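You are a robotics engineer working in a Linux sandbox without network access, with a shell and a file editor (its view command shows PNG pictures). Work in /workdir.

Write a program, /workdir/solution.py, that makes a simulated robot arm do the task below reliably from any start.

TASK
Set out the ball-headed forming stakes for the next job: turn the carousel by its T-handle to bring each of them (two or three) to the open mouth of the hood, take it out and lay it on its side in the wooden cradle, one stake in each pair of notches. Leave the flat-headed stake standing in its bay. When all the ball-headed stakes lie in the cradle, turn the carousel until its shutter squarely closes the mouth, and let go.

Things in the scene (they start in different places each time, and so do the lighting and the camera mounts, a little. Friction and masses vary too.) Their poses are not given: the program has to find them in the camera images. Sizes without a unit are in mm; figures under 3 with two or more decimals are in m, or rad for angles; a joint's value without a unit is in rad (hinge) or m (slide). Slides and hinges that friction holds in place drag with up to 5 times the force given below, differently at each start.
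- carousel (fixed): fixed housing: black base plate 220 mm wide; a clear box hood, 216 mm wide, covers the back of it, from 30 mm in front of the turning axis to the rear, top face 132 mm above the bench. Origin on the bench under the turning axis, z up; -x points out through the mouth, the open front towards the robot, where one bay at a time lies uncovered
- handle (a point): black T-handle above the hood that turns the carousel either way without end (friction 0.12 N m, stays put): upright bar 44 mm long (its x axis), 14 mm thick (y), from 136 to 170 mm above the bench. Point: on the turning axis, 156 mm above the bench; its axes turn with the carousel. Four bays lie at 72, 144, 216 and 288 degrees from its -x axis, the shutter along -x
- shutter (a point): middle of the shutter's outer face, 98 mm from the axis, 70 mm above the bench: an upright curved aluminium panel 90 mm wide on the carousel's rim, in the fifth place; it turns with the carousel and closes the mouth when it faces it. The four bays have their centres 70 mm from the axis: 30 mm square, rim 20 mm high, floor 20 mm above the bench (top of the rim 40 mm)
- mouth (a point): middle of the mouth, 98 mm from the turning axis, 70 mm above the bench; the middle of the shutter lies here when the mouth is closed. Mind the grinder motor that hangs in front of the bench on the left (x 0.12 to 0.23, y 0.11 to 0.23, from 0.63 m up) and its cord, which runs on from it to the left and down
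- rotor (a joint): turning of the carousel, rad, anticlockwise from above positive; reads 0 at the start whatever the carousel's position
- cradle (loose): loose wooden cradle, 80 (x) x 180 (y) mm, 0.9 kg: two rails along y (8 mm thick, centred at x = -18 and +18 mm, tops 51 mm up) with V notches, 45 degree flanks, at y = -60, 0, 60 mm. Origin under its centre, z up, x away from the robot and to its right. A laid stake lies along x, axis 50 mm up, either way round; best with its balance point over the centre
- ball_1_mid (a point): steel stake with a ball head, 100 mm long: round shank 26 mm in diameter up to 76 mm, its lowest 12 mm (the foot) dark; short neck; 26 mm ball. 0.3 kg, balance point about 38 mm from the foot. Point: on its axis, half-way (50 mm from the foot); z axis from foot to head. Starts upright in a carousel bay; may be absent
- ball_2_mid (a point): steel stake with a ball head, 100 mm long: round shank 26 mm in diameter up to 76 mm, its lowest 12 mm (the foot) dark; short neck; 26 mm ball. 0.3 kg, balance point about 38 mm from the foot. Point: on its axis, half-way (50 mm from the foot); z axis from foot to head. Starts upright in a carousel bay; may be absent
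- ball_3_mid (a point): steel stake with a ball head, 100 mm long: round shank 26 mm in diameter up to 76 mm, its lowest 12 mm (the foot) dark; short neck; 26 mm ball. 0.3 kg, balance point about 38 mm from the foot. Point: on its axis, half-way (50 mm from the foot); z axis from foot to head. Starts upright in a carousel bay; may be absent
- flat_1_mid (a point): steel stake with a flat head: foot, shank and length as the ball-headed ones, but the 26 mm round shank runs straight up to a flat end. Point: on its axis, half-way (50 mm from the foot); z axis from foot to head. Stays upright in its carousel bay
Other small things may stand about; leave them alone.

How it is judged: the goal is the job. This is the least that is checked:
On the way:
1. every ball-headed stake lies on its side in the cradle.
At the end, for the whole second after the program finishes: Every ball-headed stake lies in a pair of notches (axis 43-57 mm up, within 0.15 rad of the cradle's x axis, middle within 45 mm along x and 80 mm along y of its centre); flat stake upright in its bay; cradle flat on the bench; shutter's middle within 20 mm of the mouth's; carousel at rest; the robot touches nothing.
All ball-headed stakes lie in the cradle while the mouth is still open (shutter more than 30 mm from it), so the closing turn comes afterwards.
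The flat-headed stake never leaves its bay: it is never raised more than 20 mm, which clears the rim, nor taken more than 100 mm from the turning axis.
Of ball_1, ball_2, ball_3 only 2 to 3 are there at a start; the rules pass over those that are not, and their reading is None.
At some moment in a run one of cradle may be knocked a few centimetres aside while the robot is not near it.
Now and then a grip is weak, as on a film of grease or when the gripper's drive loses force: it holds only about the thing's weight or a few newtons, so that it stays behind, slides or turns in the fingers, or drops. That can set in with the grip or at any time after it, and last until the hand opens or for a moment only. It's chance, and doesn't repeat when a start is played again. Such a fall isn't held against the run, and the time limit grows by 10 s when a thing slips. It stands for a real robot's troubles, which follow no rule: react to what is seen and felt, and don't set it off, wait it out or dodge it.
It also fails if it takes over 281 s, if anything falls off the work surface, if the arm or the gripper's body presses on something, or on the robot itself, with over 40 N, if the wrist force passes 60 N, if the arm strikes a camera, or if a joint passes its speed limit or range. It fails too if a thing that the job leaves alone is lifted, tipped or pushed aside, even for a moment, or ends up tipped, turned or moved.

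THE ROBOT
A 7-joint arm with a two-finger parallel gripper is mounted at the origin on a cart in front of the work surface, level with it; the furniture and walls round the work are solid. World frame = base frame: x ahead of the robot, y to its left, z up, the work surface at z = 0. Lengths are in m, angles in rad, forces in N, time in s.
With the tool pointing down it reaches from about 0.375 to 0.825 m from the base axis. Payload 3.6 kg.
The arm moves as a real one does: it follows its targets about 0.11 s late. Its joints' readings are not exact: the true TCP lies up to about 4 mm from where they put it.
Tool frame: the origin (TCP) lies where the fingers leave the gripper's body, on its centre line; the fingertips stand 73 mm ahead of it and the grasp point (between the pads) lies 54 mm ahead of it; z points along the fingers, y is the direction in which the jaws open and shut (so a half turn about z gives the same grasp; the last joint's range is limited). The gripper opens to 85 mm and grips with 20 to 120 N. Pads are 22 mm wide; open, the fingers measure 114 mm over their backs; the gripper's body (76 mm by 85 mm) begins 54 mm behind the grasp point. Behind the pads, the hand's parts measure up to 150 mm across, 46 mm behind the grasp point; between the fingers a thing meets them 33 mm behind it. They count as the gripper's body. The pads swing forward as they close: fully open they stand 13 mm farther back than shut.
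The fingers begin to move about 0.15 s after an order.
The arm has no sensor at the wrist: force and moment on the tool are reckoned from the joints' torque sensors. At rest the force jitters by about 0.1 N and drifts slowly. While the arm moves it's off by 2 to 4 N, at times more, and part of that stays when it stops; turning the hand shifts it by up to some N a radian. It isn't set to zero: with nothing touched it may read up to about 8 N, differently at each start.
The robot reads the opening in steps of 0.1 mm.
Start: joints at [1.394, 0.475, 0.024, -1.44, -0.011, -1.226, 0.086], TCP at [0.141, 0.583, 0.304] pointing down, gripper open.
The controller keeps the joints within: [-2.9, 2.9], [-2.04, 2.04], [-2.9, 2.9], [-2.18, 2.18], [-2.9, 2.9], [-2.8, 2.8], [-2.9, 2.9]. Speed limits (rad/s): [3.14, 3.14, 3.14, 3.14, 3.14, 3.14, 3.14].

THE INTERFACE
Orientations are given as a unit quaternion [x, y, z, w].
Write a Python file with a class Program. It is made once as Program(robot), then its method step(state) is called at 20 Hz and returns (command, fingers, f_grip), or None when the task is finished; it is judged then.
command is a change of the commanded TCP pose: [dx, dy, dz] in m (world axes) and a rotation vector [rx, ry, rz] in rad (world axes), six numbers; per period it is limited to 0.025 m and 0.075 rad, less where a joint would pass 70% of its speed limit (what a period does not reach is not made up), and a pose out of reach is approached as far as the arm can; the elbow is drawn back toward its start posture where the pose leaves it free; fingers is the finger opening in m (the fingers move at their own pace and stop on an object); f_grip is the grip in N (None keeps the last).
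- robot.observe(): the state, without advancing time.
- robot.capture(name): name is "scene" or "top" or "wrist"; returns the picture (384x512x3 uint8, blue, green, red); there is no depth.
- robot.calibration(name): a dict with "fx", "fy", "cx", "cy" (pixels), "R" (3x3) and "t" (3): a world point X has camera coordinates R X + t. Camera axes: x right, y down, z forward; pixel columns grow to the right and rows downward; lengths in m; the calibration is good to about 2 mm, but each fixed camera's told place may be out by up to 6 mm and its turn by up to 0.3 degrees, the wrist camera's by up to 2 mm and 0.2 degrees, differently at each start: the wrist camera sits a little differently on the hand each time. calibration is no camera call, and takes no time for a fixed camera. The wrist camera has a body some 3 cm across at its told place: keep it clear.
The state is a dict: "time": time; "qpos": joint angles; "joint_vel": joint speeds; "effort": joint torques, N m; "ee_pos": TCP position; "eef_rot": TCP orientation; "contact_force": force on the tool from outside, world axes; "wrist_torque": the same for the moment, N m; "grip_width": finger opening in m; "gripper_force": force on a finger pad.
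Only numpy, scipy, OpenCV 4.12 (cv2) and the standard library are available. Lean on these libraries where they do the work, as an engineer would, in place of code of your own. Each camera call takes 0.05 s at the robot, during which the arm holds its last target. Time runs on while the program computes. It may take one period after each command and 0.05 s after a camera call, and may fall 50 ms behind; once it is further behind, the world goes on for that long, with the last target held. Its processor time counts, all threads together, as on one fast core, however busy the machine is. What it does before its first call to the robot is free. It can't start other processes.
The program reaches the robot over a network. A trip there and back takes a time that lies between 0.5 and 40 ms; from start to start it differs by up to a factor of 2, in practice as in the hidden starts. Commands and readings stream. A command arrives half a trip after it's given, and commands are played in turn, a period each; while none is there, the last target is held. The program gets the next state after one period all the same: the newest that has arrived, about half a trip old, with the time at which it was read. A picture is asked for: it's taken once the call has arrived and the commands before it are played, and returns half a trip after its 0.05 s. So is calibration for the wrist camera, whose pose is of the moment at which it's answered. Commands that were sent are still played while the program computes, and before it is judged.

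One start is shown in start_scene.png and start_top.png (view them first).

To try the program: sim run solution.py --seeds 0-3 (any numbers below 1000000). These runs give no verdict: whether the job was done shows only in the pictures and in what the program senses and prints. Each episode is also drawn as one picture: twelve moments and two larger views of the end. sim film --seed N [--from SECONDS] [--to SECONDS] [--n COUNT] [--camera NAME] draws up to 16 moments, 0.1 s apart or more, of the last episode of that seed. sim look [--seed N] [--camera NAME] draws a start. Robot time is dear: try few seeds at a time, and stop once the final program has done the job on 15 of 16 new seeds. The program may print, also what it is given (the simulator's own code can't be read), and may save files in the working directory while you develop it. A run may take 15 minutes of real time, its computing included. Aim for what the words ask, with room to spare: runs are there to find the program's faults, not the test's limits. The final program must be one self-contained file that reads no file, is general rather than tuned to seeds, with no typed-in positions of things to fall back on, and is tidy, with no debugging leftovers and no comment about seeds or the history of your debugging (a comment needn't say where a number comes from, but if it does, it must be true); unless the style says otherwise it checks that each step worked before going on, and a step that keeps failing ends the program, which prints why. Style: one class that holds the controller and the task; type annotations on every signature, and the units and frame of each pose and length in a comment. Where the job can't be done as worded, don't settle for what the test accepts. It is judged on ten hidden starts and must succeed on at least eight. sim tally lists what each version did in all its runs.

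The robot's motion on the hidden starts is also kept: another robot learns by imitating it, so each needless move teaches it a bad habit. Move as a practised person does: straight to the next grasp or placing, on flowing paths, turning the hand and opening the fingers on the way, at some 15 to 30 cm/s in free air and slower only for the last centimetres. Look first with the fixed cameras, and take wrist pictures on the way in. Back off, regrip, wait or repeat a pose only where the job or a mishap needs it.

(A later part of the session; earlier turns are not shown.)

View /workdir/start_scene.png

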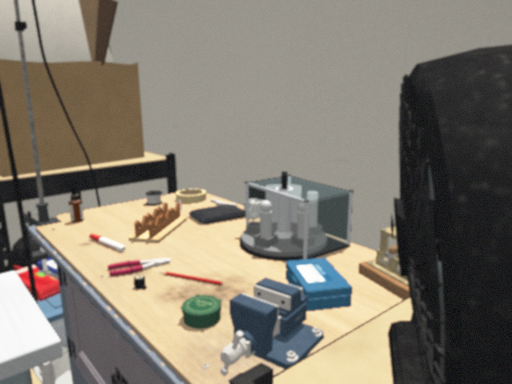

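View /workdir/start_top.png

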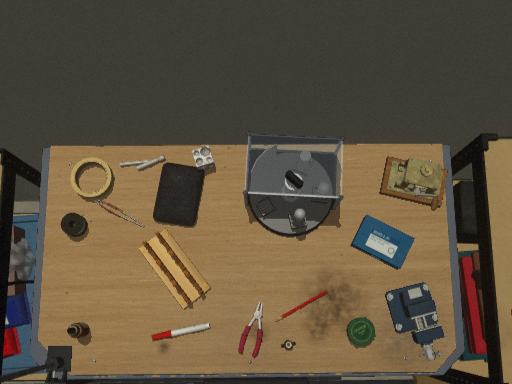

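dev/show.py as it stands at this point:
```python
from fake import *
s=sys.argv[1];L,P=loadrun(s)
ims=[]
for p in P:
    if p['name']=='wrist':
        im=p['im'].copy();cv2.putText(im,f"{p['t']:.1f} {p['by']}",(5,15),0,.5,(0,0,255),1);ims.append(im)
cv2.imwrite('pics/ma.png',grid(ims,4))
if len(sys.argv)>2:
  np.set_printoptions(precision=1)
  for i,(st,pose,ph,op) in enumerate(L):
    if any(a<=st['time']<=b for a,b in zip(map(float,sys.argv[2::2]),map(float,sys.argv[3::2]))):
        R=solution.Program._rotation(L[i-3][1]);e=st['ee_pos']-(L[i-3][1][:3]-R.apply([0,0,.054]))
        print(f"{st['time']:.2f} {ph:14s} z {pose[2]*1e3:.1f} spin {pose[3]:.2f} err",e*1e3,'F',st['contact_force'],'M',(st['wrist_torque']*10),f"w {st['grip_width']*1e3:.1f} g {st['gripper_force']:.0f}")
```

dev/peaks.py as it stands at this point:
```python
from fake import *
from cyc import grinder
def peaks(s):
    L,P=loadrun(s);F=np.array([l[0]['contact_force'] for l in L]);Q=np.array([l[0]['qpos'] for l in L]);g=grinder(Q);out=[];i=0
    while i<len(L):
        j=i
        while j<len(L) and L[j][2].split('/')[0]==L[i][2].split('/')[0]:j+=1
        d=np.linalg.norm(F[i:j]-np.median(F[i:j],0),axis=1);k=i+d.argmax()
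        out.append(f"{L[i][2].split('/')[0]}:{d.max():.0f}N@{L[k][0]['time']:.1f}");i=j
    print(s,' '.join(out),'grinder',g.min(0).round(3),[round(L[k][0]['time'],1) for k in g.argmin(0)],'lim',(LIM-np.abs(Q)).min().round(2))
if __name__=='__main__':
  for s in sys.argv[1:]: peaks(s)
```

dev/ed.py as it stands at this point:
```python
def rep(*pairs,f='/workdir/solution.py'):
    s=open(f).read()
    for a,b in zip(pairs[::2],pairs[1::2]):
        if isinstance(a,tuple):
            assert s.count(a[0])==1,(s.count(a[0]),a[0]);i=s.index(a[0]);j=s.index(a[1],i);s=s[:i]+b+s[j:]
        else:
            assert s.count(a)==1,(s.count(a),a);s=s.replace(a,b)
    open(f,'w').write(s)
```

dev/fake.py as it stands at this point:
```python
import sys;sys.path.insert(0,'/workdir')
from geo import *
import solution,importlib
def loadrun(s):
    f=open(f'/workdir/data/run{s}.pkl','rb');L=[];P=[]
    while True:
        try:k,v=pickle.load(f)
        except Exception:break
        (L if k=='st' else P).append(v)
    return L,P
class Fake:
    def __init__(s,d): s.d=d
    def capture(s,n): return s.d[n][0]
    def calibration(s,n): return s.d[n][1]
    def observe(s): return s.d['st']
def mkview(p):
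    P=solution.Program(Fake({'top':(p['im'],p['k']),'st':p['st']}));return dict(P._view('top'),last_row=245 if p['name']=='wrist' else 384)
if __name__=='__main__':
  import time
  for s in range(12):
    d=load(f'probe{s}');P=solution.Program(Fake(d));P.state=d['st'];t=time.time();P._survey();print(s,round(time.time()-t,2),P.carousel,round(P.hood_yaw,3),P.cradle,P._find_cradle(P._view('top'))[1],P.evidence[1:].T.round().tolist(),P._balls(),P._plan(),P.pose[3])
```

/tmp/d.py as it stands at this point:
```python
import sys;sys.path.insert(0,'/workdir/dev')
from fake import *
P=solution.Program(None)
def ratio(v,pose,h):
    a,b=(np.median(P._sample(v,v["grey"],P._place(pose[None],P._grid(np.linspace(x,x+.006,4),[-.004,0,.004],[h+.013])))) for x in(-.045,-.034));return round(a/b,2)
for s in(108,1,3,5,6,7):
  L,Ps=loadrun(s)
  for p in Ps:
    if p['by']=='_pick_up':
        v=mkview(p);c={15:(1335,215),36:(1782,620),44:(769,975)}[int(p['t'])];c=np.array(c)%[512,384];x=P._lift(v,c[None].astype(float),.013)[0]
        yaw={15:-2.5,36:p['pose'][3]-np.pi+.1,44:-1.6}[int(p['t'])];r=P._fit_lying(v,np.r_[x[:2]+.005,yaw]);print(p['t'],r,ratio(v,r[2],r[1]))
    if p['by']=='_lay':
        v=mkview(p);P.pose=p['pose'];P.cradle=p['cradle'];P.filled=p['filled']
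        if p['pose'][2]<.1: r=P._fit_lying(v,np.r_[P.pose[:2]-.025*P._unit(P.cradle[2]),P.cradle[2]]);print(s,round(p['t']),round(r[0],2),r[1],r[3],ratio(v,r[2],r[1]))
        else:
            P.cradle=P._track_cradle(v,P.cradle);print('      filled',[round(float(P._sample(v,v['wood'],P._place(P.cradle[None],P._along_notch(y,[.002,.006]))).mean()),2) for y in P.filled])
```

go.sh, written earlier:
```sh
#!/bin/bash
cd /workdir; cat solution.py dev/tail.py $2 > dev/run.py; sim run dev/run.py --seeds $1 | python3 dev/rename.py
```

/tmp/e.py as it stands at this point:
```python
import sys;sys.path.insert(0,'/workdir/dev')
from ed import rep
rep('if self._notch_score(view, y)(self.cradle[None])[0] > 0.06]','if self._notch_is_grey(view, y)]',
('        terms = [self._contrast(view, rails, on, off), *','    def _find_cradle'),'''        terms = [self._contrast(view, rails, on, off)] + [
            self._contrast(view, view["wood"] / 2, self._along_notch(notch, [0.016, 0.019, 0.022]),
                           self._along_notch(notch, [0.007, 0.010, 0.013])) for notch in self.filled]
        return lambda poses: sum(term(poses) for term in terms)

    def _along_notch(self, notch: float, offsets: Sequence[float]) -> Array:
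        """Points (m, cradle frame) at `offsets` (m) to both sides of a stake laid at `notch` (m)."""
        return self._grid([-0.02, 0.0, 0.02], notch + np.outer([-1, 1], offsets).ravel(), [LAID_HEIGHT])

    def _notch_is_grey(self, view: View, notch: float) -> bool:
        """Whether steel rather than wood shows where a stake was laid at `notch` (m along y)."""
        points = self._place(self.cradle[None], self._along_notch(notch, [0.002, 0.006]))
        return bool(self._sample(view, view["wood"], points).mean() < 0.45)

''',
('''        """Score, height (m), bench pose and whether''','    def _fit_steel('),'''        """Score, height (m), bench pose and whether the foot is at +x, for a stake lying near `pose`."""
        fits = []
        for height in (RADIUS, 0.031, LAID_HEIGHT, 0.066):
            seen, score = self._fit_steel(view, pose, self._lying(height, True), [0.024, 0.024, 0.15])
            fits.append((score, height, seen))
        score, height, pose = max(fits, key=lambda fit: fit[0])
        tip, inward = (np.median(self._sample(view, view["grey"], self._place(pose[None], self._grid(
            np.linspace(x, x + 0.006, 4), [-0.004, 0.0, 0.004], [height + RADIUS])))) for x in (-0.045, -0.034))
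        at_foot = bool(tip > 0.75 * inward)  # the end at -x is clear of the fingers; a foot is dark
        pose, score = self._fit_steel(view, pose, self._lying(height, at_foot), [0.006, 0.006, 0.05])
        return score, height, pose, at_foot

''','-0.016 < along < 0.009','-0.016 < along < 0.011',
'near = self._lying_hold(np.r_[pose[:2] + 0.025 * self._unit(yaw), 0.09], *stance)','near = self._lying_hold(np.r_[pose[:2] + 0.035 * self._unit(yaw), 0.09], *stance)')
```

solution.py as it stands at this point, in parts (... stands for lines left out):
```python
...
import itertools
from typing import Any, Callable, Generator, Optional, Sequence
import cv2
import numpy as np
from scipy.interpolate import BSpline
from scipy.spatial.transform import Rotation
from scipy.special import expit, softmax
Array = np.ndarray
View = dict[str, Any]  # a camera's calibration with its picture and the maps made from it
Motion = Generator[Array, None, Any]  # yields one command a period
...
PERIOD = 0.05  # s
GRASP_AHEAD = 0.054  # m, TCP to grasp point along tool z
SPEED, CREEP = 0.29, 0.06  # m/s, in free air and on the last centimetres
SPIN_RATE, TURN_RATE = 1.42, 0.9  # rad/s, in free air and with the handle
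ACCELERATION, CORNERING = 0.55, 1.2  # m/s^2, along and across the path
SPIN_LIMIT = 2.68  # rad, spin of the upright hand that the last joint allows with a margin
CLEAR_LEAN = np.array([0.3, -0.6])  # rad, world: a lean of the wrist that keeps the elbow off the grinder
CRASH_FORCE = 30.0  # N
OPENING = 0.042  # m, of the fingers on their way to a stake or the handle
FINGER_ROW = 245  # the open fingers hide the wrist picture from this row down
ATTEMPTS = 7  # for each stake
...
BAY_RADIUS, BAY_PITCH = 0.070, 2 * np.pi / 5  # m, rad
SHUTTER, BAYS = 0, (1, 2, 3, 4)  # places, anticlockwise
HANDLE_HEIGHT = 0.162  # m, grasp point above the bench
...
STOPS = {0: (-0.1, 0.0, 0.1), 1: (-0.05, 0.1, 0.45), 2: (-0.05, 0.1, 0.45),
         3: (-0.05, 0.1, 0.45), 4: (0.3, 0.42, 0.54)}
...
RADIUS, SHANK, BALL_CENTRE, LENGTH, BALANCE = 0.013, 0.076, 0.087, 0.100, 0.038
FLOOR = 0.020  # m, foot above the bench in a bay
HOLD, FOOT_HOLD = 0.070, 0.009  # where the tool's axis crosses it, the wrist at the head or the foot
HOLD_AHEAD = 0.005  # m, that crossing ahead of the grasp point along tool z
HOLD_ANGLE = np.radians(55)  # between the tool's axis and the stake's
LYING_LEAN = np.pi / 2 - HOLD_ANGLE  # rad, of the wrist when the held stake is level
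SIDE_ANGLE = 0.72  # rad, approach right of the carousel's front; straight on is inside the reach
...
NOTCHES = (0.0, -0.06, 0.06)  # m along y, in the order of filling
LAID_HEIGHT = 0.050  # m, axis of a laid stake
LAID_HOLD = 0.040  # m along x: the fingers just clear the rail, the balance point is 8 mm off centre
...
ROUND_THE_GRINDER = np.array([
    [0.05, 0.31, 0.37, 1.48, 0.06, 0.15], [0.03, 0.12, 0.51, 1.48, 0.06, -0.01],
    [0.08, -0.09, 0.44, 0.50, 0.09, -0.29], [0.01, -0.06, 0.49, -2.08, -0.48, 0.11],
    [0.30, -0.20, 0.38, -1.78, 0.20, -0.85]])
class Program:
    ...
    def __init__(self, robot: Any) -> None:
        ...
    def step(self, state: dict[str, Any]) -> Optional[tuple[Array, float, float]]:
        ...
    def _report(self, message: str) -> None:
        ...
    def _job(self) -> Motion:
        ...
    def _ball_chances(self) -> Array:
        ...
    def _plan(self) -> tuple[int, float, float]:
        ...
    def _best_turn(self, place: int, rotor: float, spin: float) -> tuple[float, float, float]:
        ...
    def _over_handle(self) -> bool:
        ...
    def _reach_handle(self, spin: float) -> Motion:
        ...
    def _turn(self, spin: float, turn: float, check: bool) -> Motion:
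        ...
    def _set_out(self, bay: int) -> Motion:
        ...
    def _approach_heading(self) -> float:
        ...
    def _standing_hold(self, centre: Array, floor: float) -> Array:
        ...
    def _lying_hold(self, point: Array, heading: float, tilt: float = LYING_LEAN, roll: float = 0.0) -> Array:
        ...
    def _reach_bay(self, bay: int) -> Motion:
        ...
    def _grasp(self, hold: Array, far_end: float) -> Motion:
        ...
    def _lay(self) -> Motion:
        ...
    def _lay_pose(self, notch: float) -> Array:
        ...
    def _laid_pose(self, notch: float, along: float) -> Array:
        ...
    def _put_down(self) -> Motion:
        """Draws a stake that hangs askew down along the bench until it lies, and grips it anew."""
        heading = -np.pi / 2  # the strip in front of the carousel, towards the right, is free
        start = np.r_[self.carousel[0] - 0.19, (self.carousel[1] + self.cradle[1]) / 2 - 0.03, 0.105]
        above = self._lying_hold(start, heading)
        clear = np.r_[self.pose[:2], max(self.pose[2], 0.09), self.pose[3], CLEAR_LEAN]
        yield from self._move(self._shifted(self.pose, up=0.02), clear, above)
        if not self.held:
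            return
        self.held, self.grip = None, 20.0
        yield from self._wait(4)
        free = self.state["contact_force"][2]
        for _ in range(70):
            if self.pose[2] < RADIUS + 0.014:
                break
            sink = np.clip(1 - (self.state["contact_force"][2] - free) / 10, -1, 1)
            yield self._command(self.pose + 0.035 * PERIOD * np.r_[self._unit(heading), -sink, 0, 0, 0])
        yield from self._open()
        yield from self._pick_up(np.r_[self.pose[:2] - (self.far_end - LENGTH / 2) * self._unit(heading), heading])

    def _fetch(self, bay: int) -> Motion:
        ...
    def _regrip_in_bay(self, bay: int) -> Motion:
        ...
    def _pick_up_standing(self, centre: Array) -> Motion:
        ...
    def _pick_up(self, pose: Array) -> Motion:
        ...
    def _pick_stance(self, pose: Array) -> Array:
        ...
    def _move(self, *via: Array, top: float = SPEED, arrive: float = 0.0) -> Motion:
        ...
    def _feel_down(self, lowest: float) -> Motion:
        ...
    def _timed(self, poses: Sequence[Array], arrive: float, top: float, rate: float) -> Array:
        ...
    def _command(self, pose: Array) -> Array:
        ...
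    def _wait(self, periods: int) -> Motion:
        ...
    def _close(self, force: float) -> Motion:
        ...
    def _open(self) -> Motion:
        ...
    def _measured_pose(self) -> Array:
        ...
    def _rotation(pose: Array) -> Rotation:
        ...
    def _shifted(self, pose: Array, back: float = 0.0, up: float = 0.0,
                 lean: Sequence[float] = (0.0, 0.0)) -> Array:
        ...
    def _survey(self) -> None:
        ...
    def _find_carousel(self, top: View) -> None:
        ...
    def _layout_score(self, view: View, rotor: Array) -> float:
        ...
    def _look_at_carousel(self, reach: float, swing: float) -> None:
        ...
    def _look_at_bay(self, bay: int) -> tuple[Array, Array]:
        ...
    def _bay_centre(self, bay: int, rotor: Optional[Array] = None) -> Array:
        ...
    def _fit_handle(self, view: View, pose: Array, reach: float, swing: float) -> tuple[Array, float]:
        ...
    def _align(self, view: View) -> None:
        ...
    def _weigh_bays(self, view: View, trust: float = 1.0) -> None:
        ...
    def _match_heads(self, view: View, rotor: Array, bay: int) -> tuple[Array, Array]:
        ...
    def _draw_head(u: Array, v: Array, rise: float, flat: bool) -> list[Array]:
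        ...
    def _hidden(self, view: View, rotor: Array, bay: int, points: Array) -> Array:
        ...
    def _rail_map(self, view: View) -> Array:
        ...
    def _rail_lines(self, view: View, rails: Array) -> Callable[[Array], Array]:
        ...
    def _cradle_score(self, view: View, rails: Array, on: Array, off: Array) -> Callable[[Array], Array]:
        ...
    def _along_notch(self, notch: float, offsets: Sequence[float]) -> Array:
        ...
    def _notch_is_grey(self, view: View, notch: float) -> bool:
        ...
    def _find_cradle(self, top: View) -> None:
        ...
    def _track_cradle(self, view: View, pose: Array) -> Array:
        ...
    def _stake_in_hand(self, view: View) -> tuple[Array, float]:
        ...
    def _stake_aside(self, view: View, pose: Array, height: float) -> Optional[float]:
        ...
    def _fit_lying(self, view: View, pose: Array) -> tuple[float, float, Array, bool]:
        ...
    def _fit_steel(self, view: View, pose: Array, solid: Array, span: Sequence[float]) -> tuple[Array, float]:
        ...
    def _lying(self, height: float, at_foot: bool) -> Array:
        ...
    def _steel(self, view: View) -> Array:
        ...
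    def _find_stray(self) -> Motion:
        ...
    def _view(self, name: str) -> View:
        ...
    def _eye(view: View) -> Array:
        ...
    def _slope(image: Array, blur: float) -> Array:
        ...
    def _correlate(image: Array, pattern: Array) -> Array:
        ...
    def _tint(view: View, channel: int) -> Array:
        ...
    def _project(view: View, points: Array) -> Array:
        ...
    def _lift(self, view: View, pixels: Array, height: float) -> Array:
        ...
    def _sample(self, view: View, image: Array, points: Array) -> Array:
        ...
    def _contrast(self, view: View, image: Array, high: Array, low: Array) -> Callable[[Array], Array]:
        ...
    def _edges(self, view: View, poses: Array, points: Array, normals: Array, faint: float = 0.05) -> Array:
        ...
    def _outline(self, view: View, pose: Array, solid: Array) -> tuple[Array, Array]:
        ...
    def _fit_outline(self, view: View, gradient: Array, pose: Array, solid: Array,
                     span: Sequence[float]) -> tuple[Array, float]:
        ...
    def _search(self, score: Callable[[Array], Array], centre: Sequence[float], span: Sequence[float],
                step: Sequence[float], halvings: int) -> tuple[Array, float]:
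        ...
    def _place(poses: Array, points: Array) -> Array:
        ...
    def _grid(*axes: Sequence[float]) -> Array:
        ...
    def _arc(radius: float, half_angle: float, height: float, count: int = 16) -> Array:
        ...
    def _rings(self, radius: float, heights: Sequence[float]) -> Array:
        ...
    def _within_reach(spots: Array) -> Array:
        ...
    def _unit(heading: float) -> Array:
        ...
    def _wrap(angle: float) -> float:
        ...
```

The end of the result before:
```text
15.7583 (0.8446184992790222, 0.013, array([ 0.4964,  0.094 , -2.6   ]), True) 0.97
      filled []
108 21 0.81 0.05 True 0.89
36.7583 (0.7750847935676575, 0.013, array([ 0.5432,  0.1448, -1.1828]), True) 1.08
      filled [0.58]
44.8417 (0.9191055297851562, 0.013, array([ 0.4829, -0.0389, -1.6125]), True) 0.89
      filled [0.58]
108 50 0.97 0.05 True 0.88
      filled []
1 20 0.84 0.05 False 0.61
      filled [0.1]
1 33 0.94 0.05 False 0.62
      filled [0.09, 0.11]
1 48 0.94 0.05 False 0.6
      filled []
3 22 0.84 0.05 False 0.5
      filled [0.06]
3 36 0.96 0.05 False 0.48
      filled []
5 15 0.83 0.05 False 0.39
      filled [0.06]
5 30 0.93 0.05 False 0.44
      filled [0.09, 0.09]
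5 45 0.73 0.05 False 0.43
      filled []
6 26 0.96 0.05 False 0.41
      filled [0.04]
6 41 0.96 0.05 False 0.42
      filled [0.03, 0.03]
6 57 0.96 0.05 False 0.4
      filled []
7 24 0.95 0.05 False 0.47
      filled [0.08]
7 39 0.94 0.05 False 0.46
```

```bash
cd /workdir && export OMP_NUM_THREADS=1; cat > dev/f2.py <<'E'
def fault(s,r,top,names,st):
    w=None
    if top=='_lay':
        if s.lays==1 and 45<s.n<62: w=.02575
        if len(s.taken)==2 and getattr(s,'once',s.lays)==s.lays:
            s.once=s.lays
            if 22<s.n<28: w=.034
    return r if w is None else (r[0],w,r[2])
E
dev/go.sh 4 dev/f2.py; python3 dev/show.py 4;python3 dev/peaks.py 4
```

View /workdir/pics/ma.png

```text
seed 4: ran (65.98 s, 1.21 s of it while the program computed)
  peaks (forces smoothed over 0.04 s; joint_speed as a share of its limit): {'wrist_N': 20.74, 'joint_speed': 0.67}
  printed:
    /workdir/data/run_1799225092821541220.pkl
       cradle(-1,-1,0.05) [0.0_move] car(11,-3,0.05) p[0, 100, 100, 0] [6.7_reach_handle] car(-2,-3,-0.01) p[0, 100, 100, 0] [7.8_turn] [10.3_reach_bay] bay2(29,33|0mm) [11.8_grasp] [12.8_lay] steel(-7,-3,-0.03|0.18)
    16.8 s: the stake has shifted in the fingers
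       [16.8_put_down] steel(26,3,0.01|0.34) steel(25,7,0.00|0.34) steel(21,12,-0.01|0.32) steel(19,14,0.00|0.30) steel(1,-0,0.00|0.36)
    22.6 s: a stake is neither in the fingers nor in its notches
       [22.6_fetch] steel(-0,10,0.06|0.79) steel(7,13,0.09|0.65) steel(16,18,0.09|0.48) steel(21,22,0.10|0.45) steel(4,-0,-0.03|0.82) [27.6_lay] steel(-3,-0,0.00|0.47) cradle(9,-2,0.02) steel(2,-3,0.00|0.91)
       [30.5_reach_handle] car(1,2,-0.05) p[0, 100, 100, 0] [32.5_turn] [35.9_reach_bay] bay3(33,34|4mm) [37.9_grasp] [38.9_lay]
    40.8 s: a stake is neither in the fingers nor in its notches
       [40.8_fetch] steel(-16,-3,0.01|0.84) steel(-13,0,0.00|0.54) steel(-15,7,0.04|0.39) steel(-17,10,0.04|0.32) steel(7,0,-0.01|0.97) steel(-12,-3,-0.06|0.90) steel(-6,-0,-0.08|0.68) steel(-12,1,-0.08|0.43) steel(-12,4,-0.06|0.41) steel(3,-0,0.00|0.95) [54.7_lay] steel(-3,1,-0.05|0.51) cradle(-2,-1,0.00) steel(0,-1,-0.01|0.89)
       [57.4_reach_handle] car(-3,-1,0.00) p[0, 100, 100, 0] [59.2_turn] car(1,1,-0.02) p[0, 100, 100, 0]
    64.6 s: done: 2 stakes laid, the mouth is closed
seed 4 drawn, picture: /workdir/pics/film_30_4.png
1 run
4 _move:4N@2.3 _reach_handle:4N@7.8 _turn:20N@8.8 _reach_bay:5N@11.2 _grasp:2N@12.0 _lay:6N@12.9 _put_down:16N@19.3 _fetch:8N@27.6 _lay:10N@27.7 _reach_handle:4N@30.9 _turn:15N@34.1 _reach_bay:4N@37.9 _grasp:3N@38.9 _lay:4N@40.7 _fetch:17N@50.6 _lay:12N@57.2 _reach_handle:3N@59.1 _turn:19N@60.1 :0N@64.6 grinder [0.013 0.016] [5.3, 63.5] lim 0.17
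```

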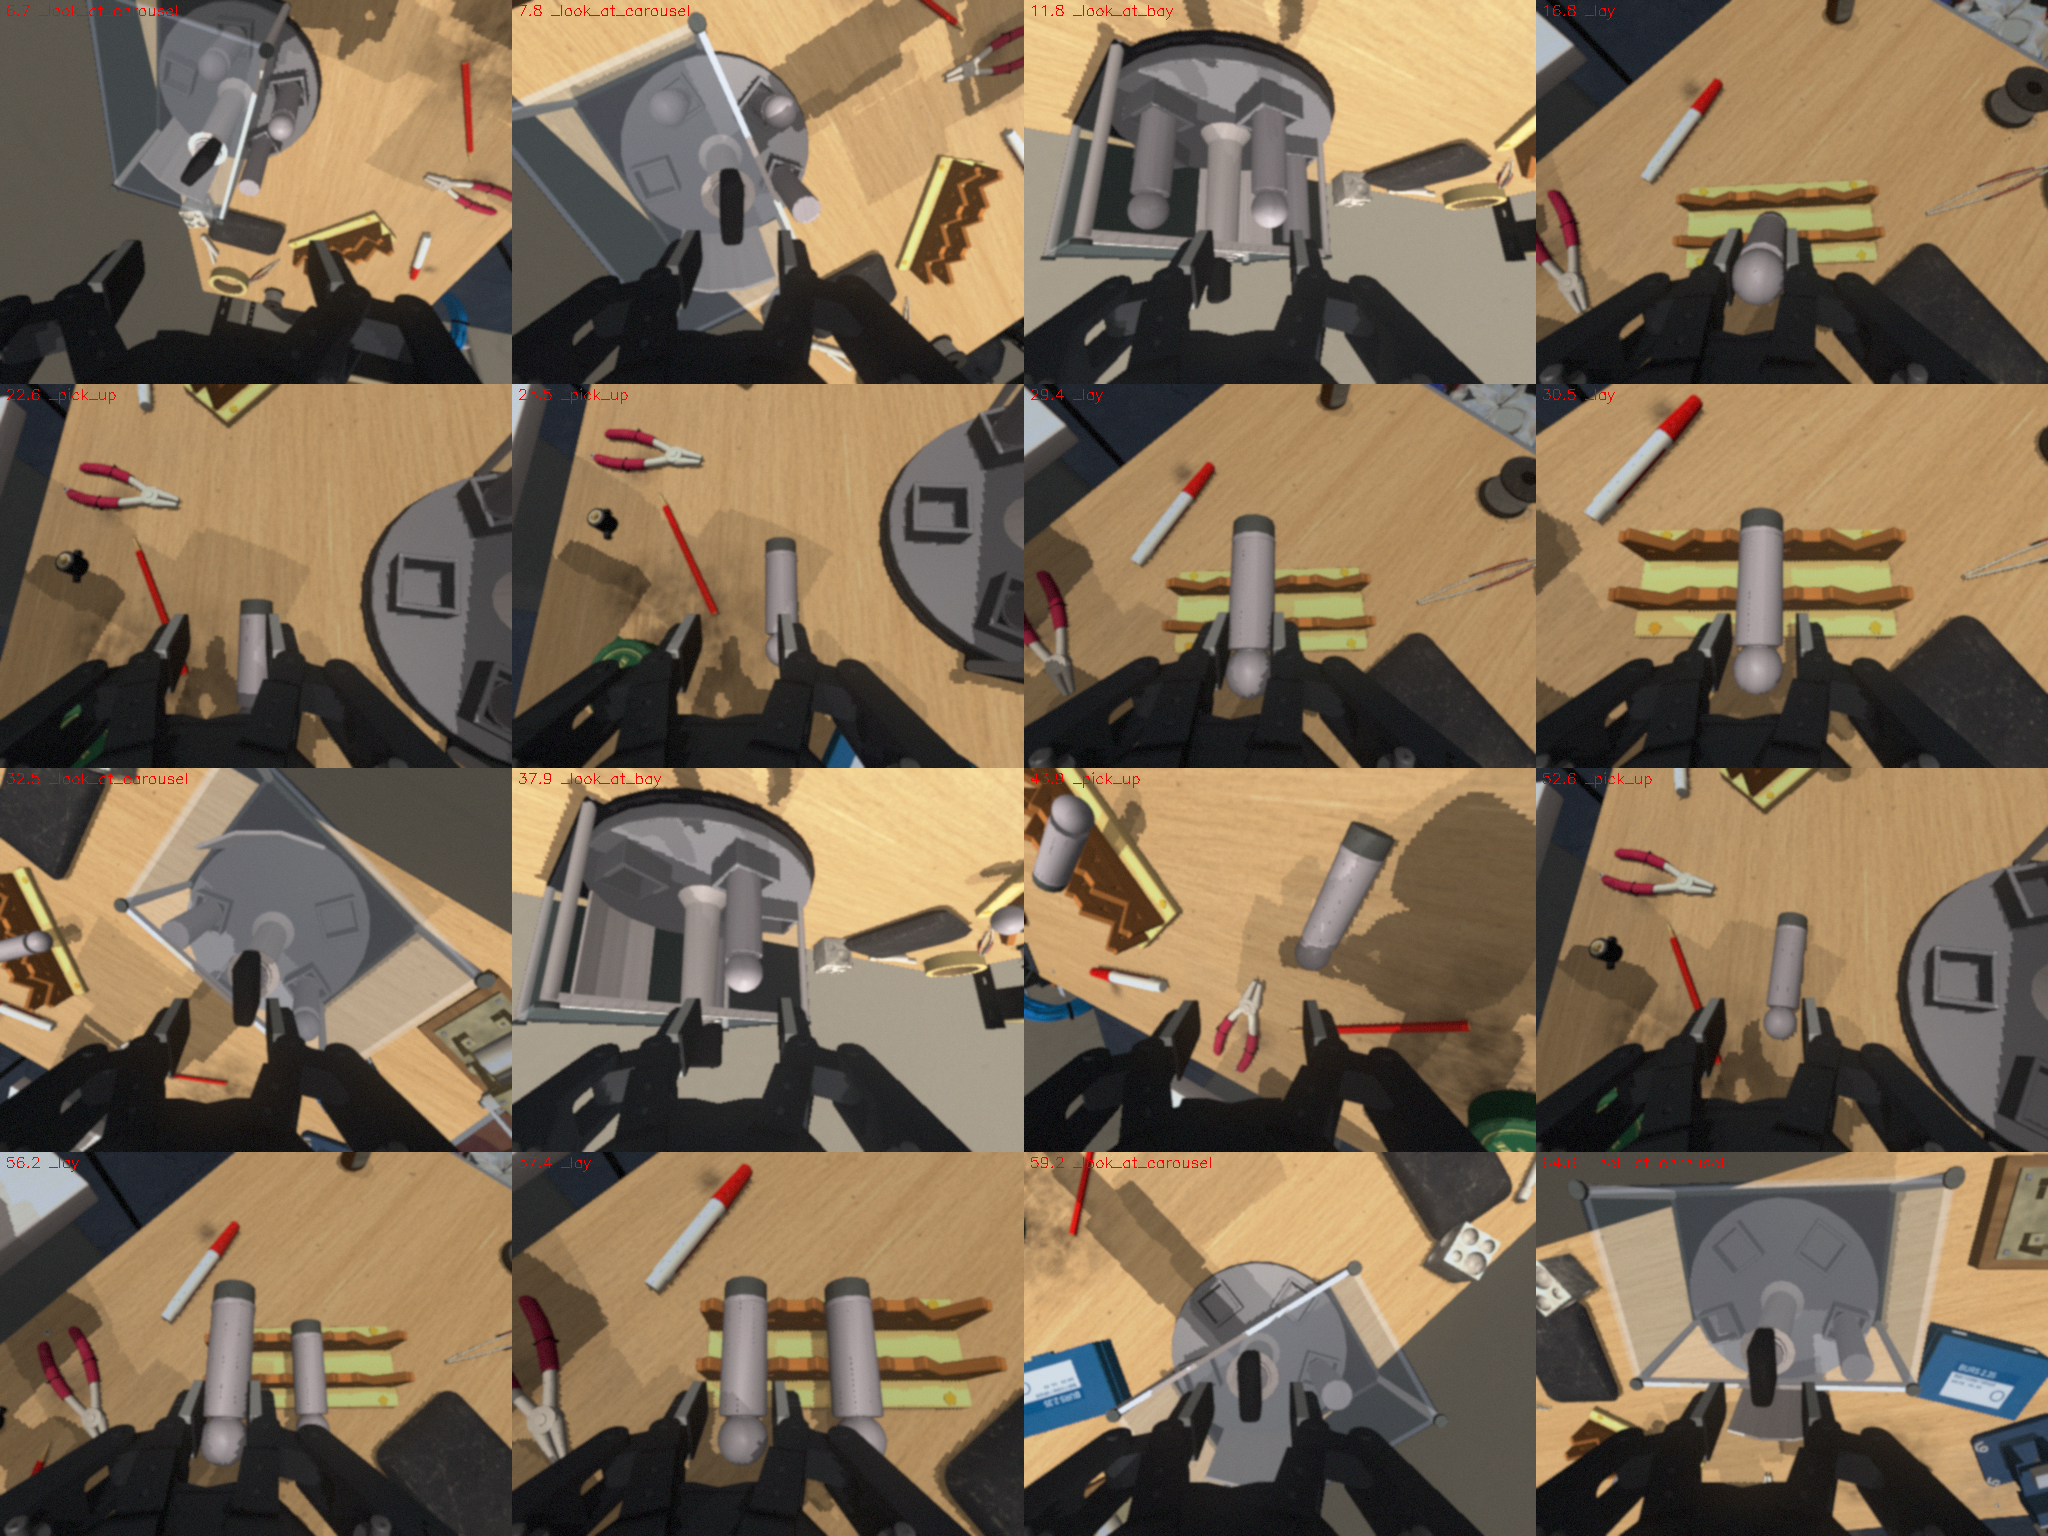

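```bash
cd /workdir && export OMP_NUM_THREADS=1; python3 dev/show.py 4 17.8 22 | cut -c1-150 | awk 'NR%3==0'; sim film --seed 4 --from 18 --to 22.4 --n 12 --camera scene
```

```text
17.91 _put_down/_move z 109.1 spin 1.57 err [ 1.5 -3.  -0.3] F [-2.6 -0.9 -5.5] M [-10.    4.2   1. ] w 23.2 g 98
18.06 _put_down/_wait z 109.1 spin 1.57 err [ 1.4 -2.3  0.1] F [-2.9 -2.3 -4.3] M [-11.1   4.9   1. ] w 23.2 g 98
18.21 _put_down/_put_down z 105.7 spin 1.57 err [ 0.9 -1.6 -0.2] F [-2.3 -2.3 -4.6] M [-11.6   4.1   0.3] w 23.2 g 98
18.36 _put_down/_put_down z 100.4 spin 1.57 err [0.5 2.1 1.5] F [-0.3 -2.6 -5.2] M [-12.    1.1  -0.6] w 23.2 g 98
18.51 _put_down/_put_down z 95.4 spin 1.57 err [1.  1.4 1.4] F [-2.4 -1.9 -5. ] M [-11.1   4.5   0.7] w 23.2 g 98
18.66 _put_down/_put_down z 90.3 spin 1.57 err [ 0.9 -0.8  0.8] F [-4.3 -1.1 -4.7] M [-9.8  6.9  1.7] w 23.2 g 98
18.81 _put_down/_put_down z 85.4 spin 1.57 err [ 0.7 -1.9  0.5] F [-3.5 -0.1 -4.6] M [-7.8  5.9  1.8] w 23.2 g 98
18.96 _put_down/_put_down z 80.5 spin 1.57 err [ 0.8 -1.8  0.4] F [-2.2 -0.9 -4.3] M [-9.1  3.7  0.7] w 23.2 g 98
19.11 _put_down/_put_down z 75.4 spin 1.57 err [ 1.1 -1.3  0.3] F [-3.1 -1.5 -6.1] M [-11.    5.7   1.1] w 23.2 g 98
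19.26 _put_down/_put_down z 74.3 spin 1.57 err [1.4 0.5 1.9] F [-5.1 -2.2 10.8] M [ 6.4 10.9  4.2] w 23.2 g 100
19.41 _put_down/_put_down z 76.4 spin 1.57 err [2.4 4.5 2.8] F [-3.4  0.9  3.4] M [3.6 6.2 2.1] w 23.2 g 99
19.56 _put_down/_put_down z 75.0 spin 1.57 err [3.8 5.6 1.2] F [-1.9  3.   3.3] M [7.  3.6 1.3] w 23.2 g 99
19.71 _put_down/_put_down z 75.4 spin 1.57 err [2.5 4.3 2.1] F [-2.6  2.7  7.6] M [12.2  4.5  1.3] w 23.2 g 99
19.86 _put_down/_put_down z 75.8 spin 1.57 err [2.4 3.9 1.8] F [-3.6  2.   5.2] M [7.6 5.8 1.8] w 23.2 g 99
20.01 _put_down/_put_down z 75.0 spin 1.57 err [2.3 3.6 1.5] F [-2.1  1.6  2.6] M [5.3 4.4 1. ] w 23.2 g 99
20.16 _put_down/_put_down z 75.3 spin 1.57 err [2.4 4.1 2.1] F [-2.7  3.   7.8] M [13.2  4.9  1.6] w 23.2 g 99
20.31 _put_down/_put_down z 75.8 spin 1.57 err [2.5 3.9 1.9] F [-1.4  0.9  4. ] M [5.3 2.8 0.4] w 23.2 g 99
20.46 _put_down/_put_down z 75.1 spin 1.57 err [2.4 3.6 1.5] F [-1.   3.   5.2] M [9.2 2.  0.9] w 23.2 g 99
20.61 _put_down/_put_down z 75.8 spin 1.57 err [2.6 4.  2. ] F [-2.5  2.   5.8] M [8.8 4.1 1. ] w 23.2 g 99
20.76 _put_down/_put_down z 75.2 spin 1.57 err [2.5 3.7 1.5] F [-3.6  1.3  3.5] M [5.5 6.3 1.7] w 23.2 g 99
20.91 _put_down/_put_down z 75.7 spin 1.57 err [2.6 3.9 2. ] F [-4.   2.   6.3] M [9.5 6.6 2. ] w 23.2 g 99
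21.06 _put_down/_put_down z 75.3 spin 1.57 err [2.6 3.6 1.6] F [-5.1  1.5  3.9] M [5.2 8.2 2.4] w 23.2 g 99
21.21 _put_down/_put_down z 75.7 spin 1.57 err [2.6 3.8 1.9] F [-3.9  1.3  6. ] M [7.8 6.3 1.7] w 23.2 g 99
21.36 _put_down/_put_down z 75.4 spin 1.57 err [2.6 3.6 1.6] F [-3.9  1.9  3.3] M [5.7 6.5 1.9] w 23.2 g 99
21.51 _put_down/_put_down z 75.2 spin 1.57 err [2.7 3.8 1.7] F [-3.5  3.   5.4] M [9.9 6.1 2. ] w 23.2 g 99
21.66 _put_down/_wait z 75.8 spin 1.57 err [2.8 4.  2. ] F [-2.7  3.4  6.6] M [10.8  4.3  1.7] w 23.2 g 99
21.81 _put_down/_wait z 75.8 spin 1.57 err [2.7 3.6 1.5] F [-2.5  1.5  5.7] M [6.7 3.6 1.2] w 23.2 g 99
21.96 _put_down/_move z 77.0 spin 1.57 err [ 1.1 -1.6 -0. ] F [-2.5 -0.1 -1.4] M [-4.9  4.3  1. ] w 41.7 g 0
picture: /workdir/pics/part_8_4.png
```

```bash
cd /workdir && export OMP_NUM_THREADS=1; cat > /tmp/e.py <<'E'
import sys;sys.path.insert(0,'/workdir/dev')
from ed import rep
rep('''        self.held, self.grip = None, 20.0
        yield from self._wait(4)
        free = self.state["contact_force"][2]
        for _ in range(70):''','''        self.opening = 2 * RADIUS - 0.0006  # a light grip, in which the stake can turn
        yield from self._wait(2)
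        free = self.state["contact_force"][2]
        for _ in range(75):''')
E
python3 /tmp/e.py; sed -i 's/if 22<s.n<28/if 11<s.n<17/' dev/f2.py; dev/go.sh 11 dev/f2.py; python3 dev/show.py 11;python3 dev/peaks.py 11
```

View /workdir/pics/ma.png

```text
seed 11: ran (42.83 s, 0.46 s of it while the program computed)
  peaks (forces smoothed over 0.04 s; joint_speed as a share of its limit): {'wrist_N': 22.35, 'joint_speed': 0.49}
  printed:
    /workdir/data/run_1799225237063031687.pkl
       cradle(-2,-1,-0.05) [0.0_move] car(12,0,0.20) p[100, 1, 1, 99] [6.7_reach_handle] car(-4,-0,-0.18) p[100, 0, 0, 100] [8.1_turn] [11.2_reach_bay] bay1(23,14|5mm) [13.0_grasp] [14.0_lay] steel(25,2,-0.08|0.25)
    17.9 s: the stake has shifted in the fingers
       [17.9_put_down] steel(-0,1,-0.03|0.73) steel(-1,4,0.03|0.60) steel(14,9,0.05|0.40) steel(-3,14,-0.01|0.38) steel(3,0,0.01|0.80) [24.9_lay] steel(-2,-0,-0.01|0.47) cradle(14,0,0.00) steel(3,-2,0.00|0.87)
       [27.5_reach_handle] car(2,-2,-0.03) p[100, 0, 0, 100] [29.2_turn] [35.0_reach_bay] bay4(28,29|2mm) [36.7_grasp] [37.7_lay]
    39.0 s: a stake is neither in the fingers nor in its notches
       [39.0_fetch] bay4(-12,5|7mm)
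    41.5 s: stopped: the stake that got away is nowhere to be seen
seed 11 drawn, picture: /workdir/pics/film_31_11.png
1 run
11 _move:4N@4.6 _reach_handle:3N@6.7 _turn:25N@9.1 _reach_bay:4N@12.9 _grasp:2N@13.9 _lay:5N@17.6 _put_down:9N@24.9 _lay:7N@24.9 _reach_handle:3N@27.6 _turn:17N@30.2 _reach_bay:8N@36.1 _grasp:5N@37.6 _lay:5N@38.0 _fetch:3N@39.3 :0N@41.5 grinder [0.013 0.006] [5.3, 34.4] lim 0.16
```

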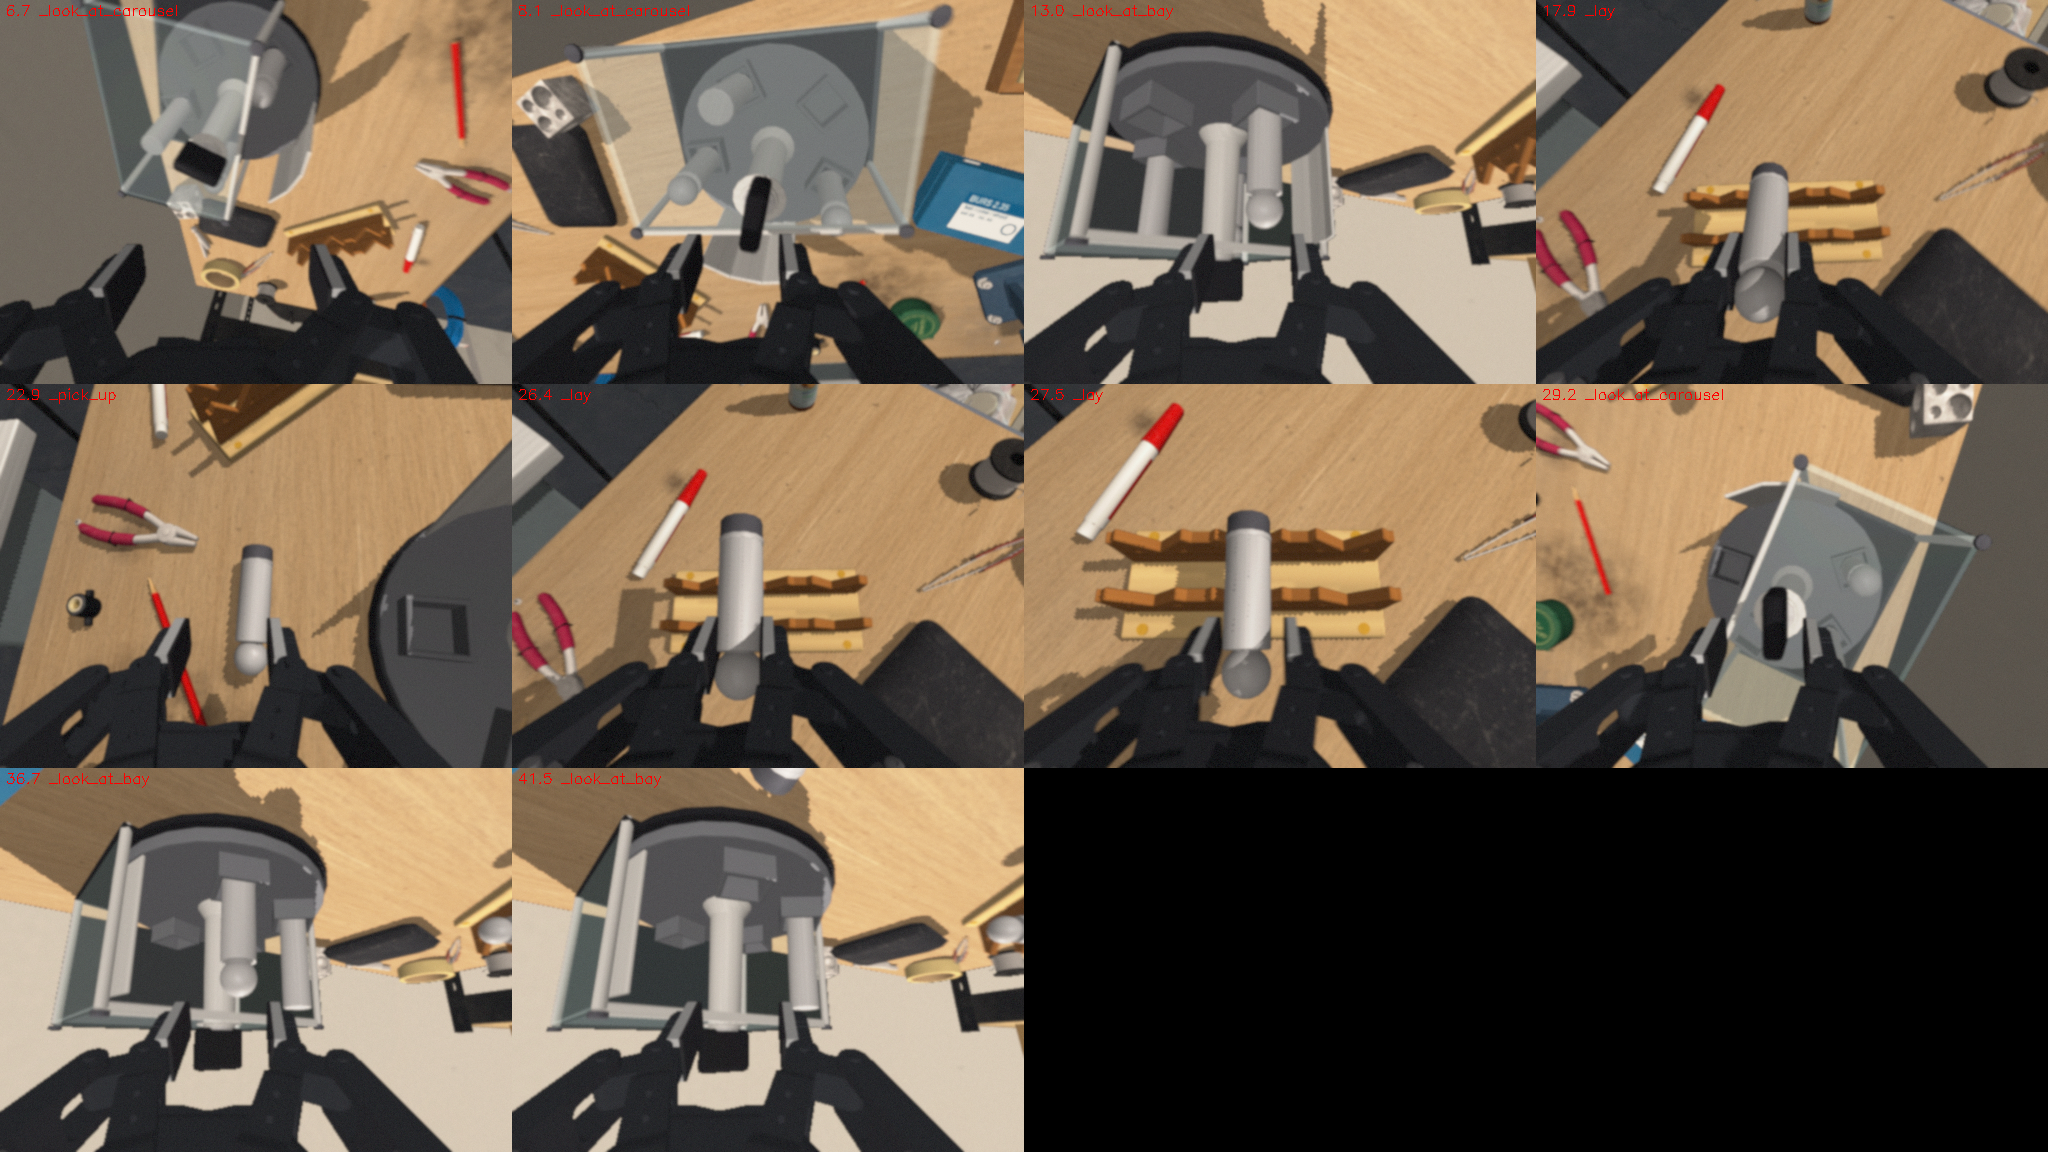

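```bash
cd /workdir && export OMP_NUM_THREADS=1; cat > /tmp/d.py <<'E'
import sys;sys.path.insert(0,'/workdir/dev')
from fake import *
ims=[]
for s in(11,4,108):
  L,Ps=loadrun(s);T=[p for p in Ps if p['by']=='_find_stray'];ims+=[cv2.resize(p['im'][100:,100:480],None,fx=1.7,fy=1.7) for p in (T[0],T[-1])];print([(p['t'],p['pose'].round(2)) for p in T])
cv2.imwrite('pics/ma.png',grid(ims,3))
E
python3 /tmp/d.py
```

View /workdir/pics/ma.png

```text
[(40.075, array([ 0.54, -0.25,  0.2 , -1.5 ,  0.  , -0.6 ]))]
[(23.975, array([ 0.56, -0.27,  0.2 ,  1.57,  0.  , -0.6 ])), (24.225, array([ 0.56, -0.27,  0.2 ,  1.57,  0.  , -0.6 ])), (42.075, array([ 0.56, -0.27,  0.2 , -0.72,  0.  , -0.6 ])), (42.325, array([ 0.56, -0.27,  0.2 , -0.72,  0.  , -0.6 ]))]
[(13.5083, array([ 0.55, -0.27,  0.2 ,  0.99,  0.  , -0.6 ])), (13.7583, array([ 0.55, -0.27,  0.2 ,  0.99,  0.  , -0.6 ])), (34.4083, array([ 0.55, -0.27,  0.2 ,  1.8 ,  0.  , -0.6 ])), (34.6583, array([ 0.55, -0.27,  0.2 ,  1.8 ,  0.  , -0.6 ]))]
```

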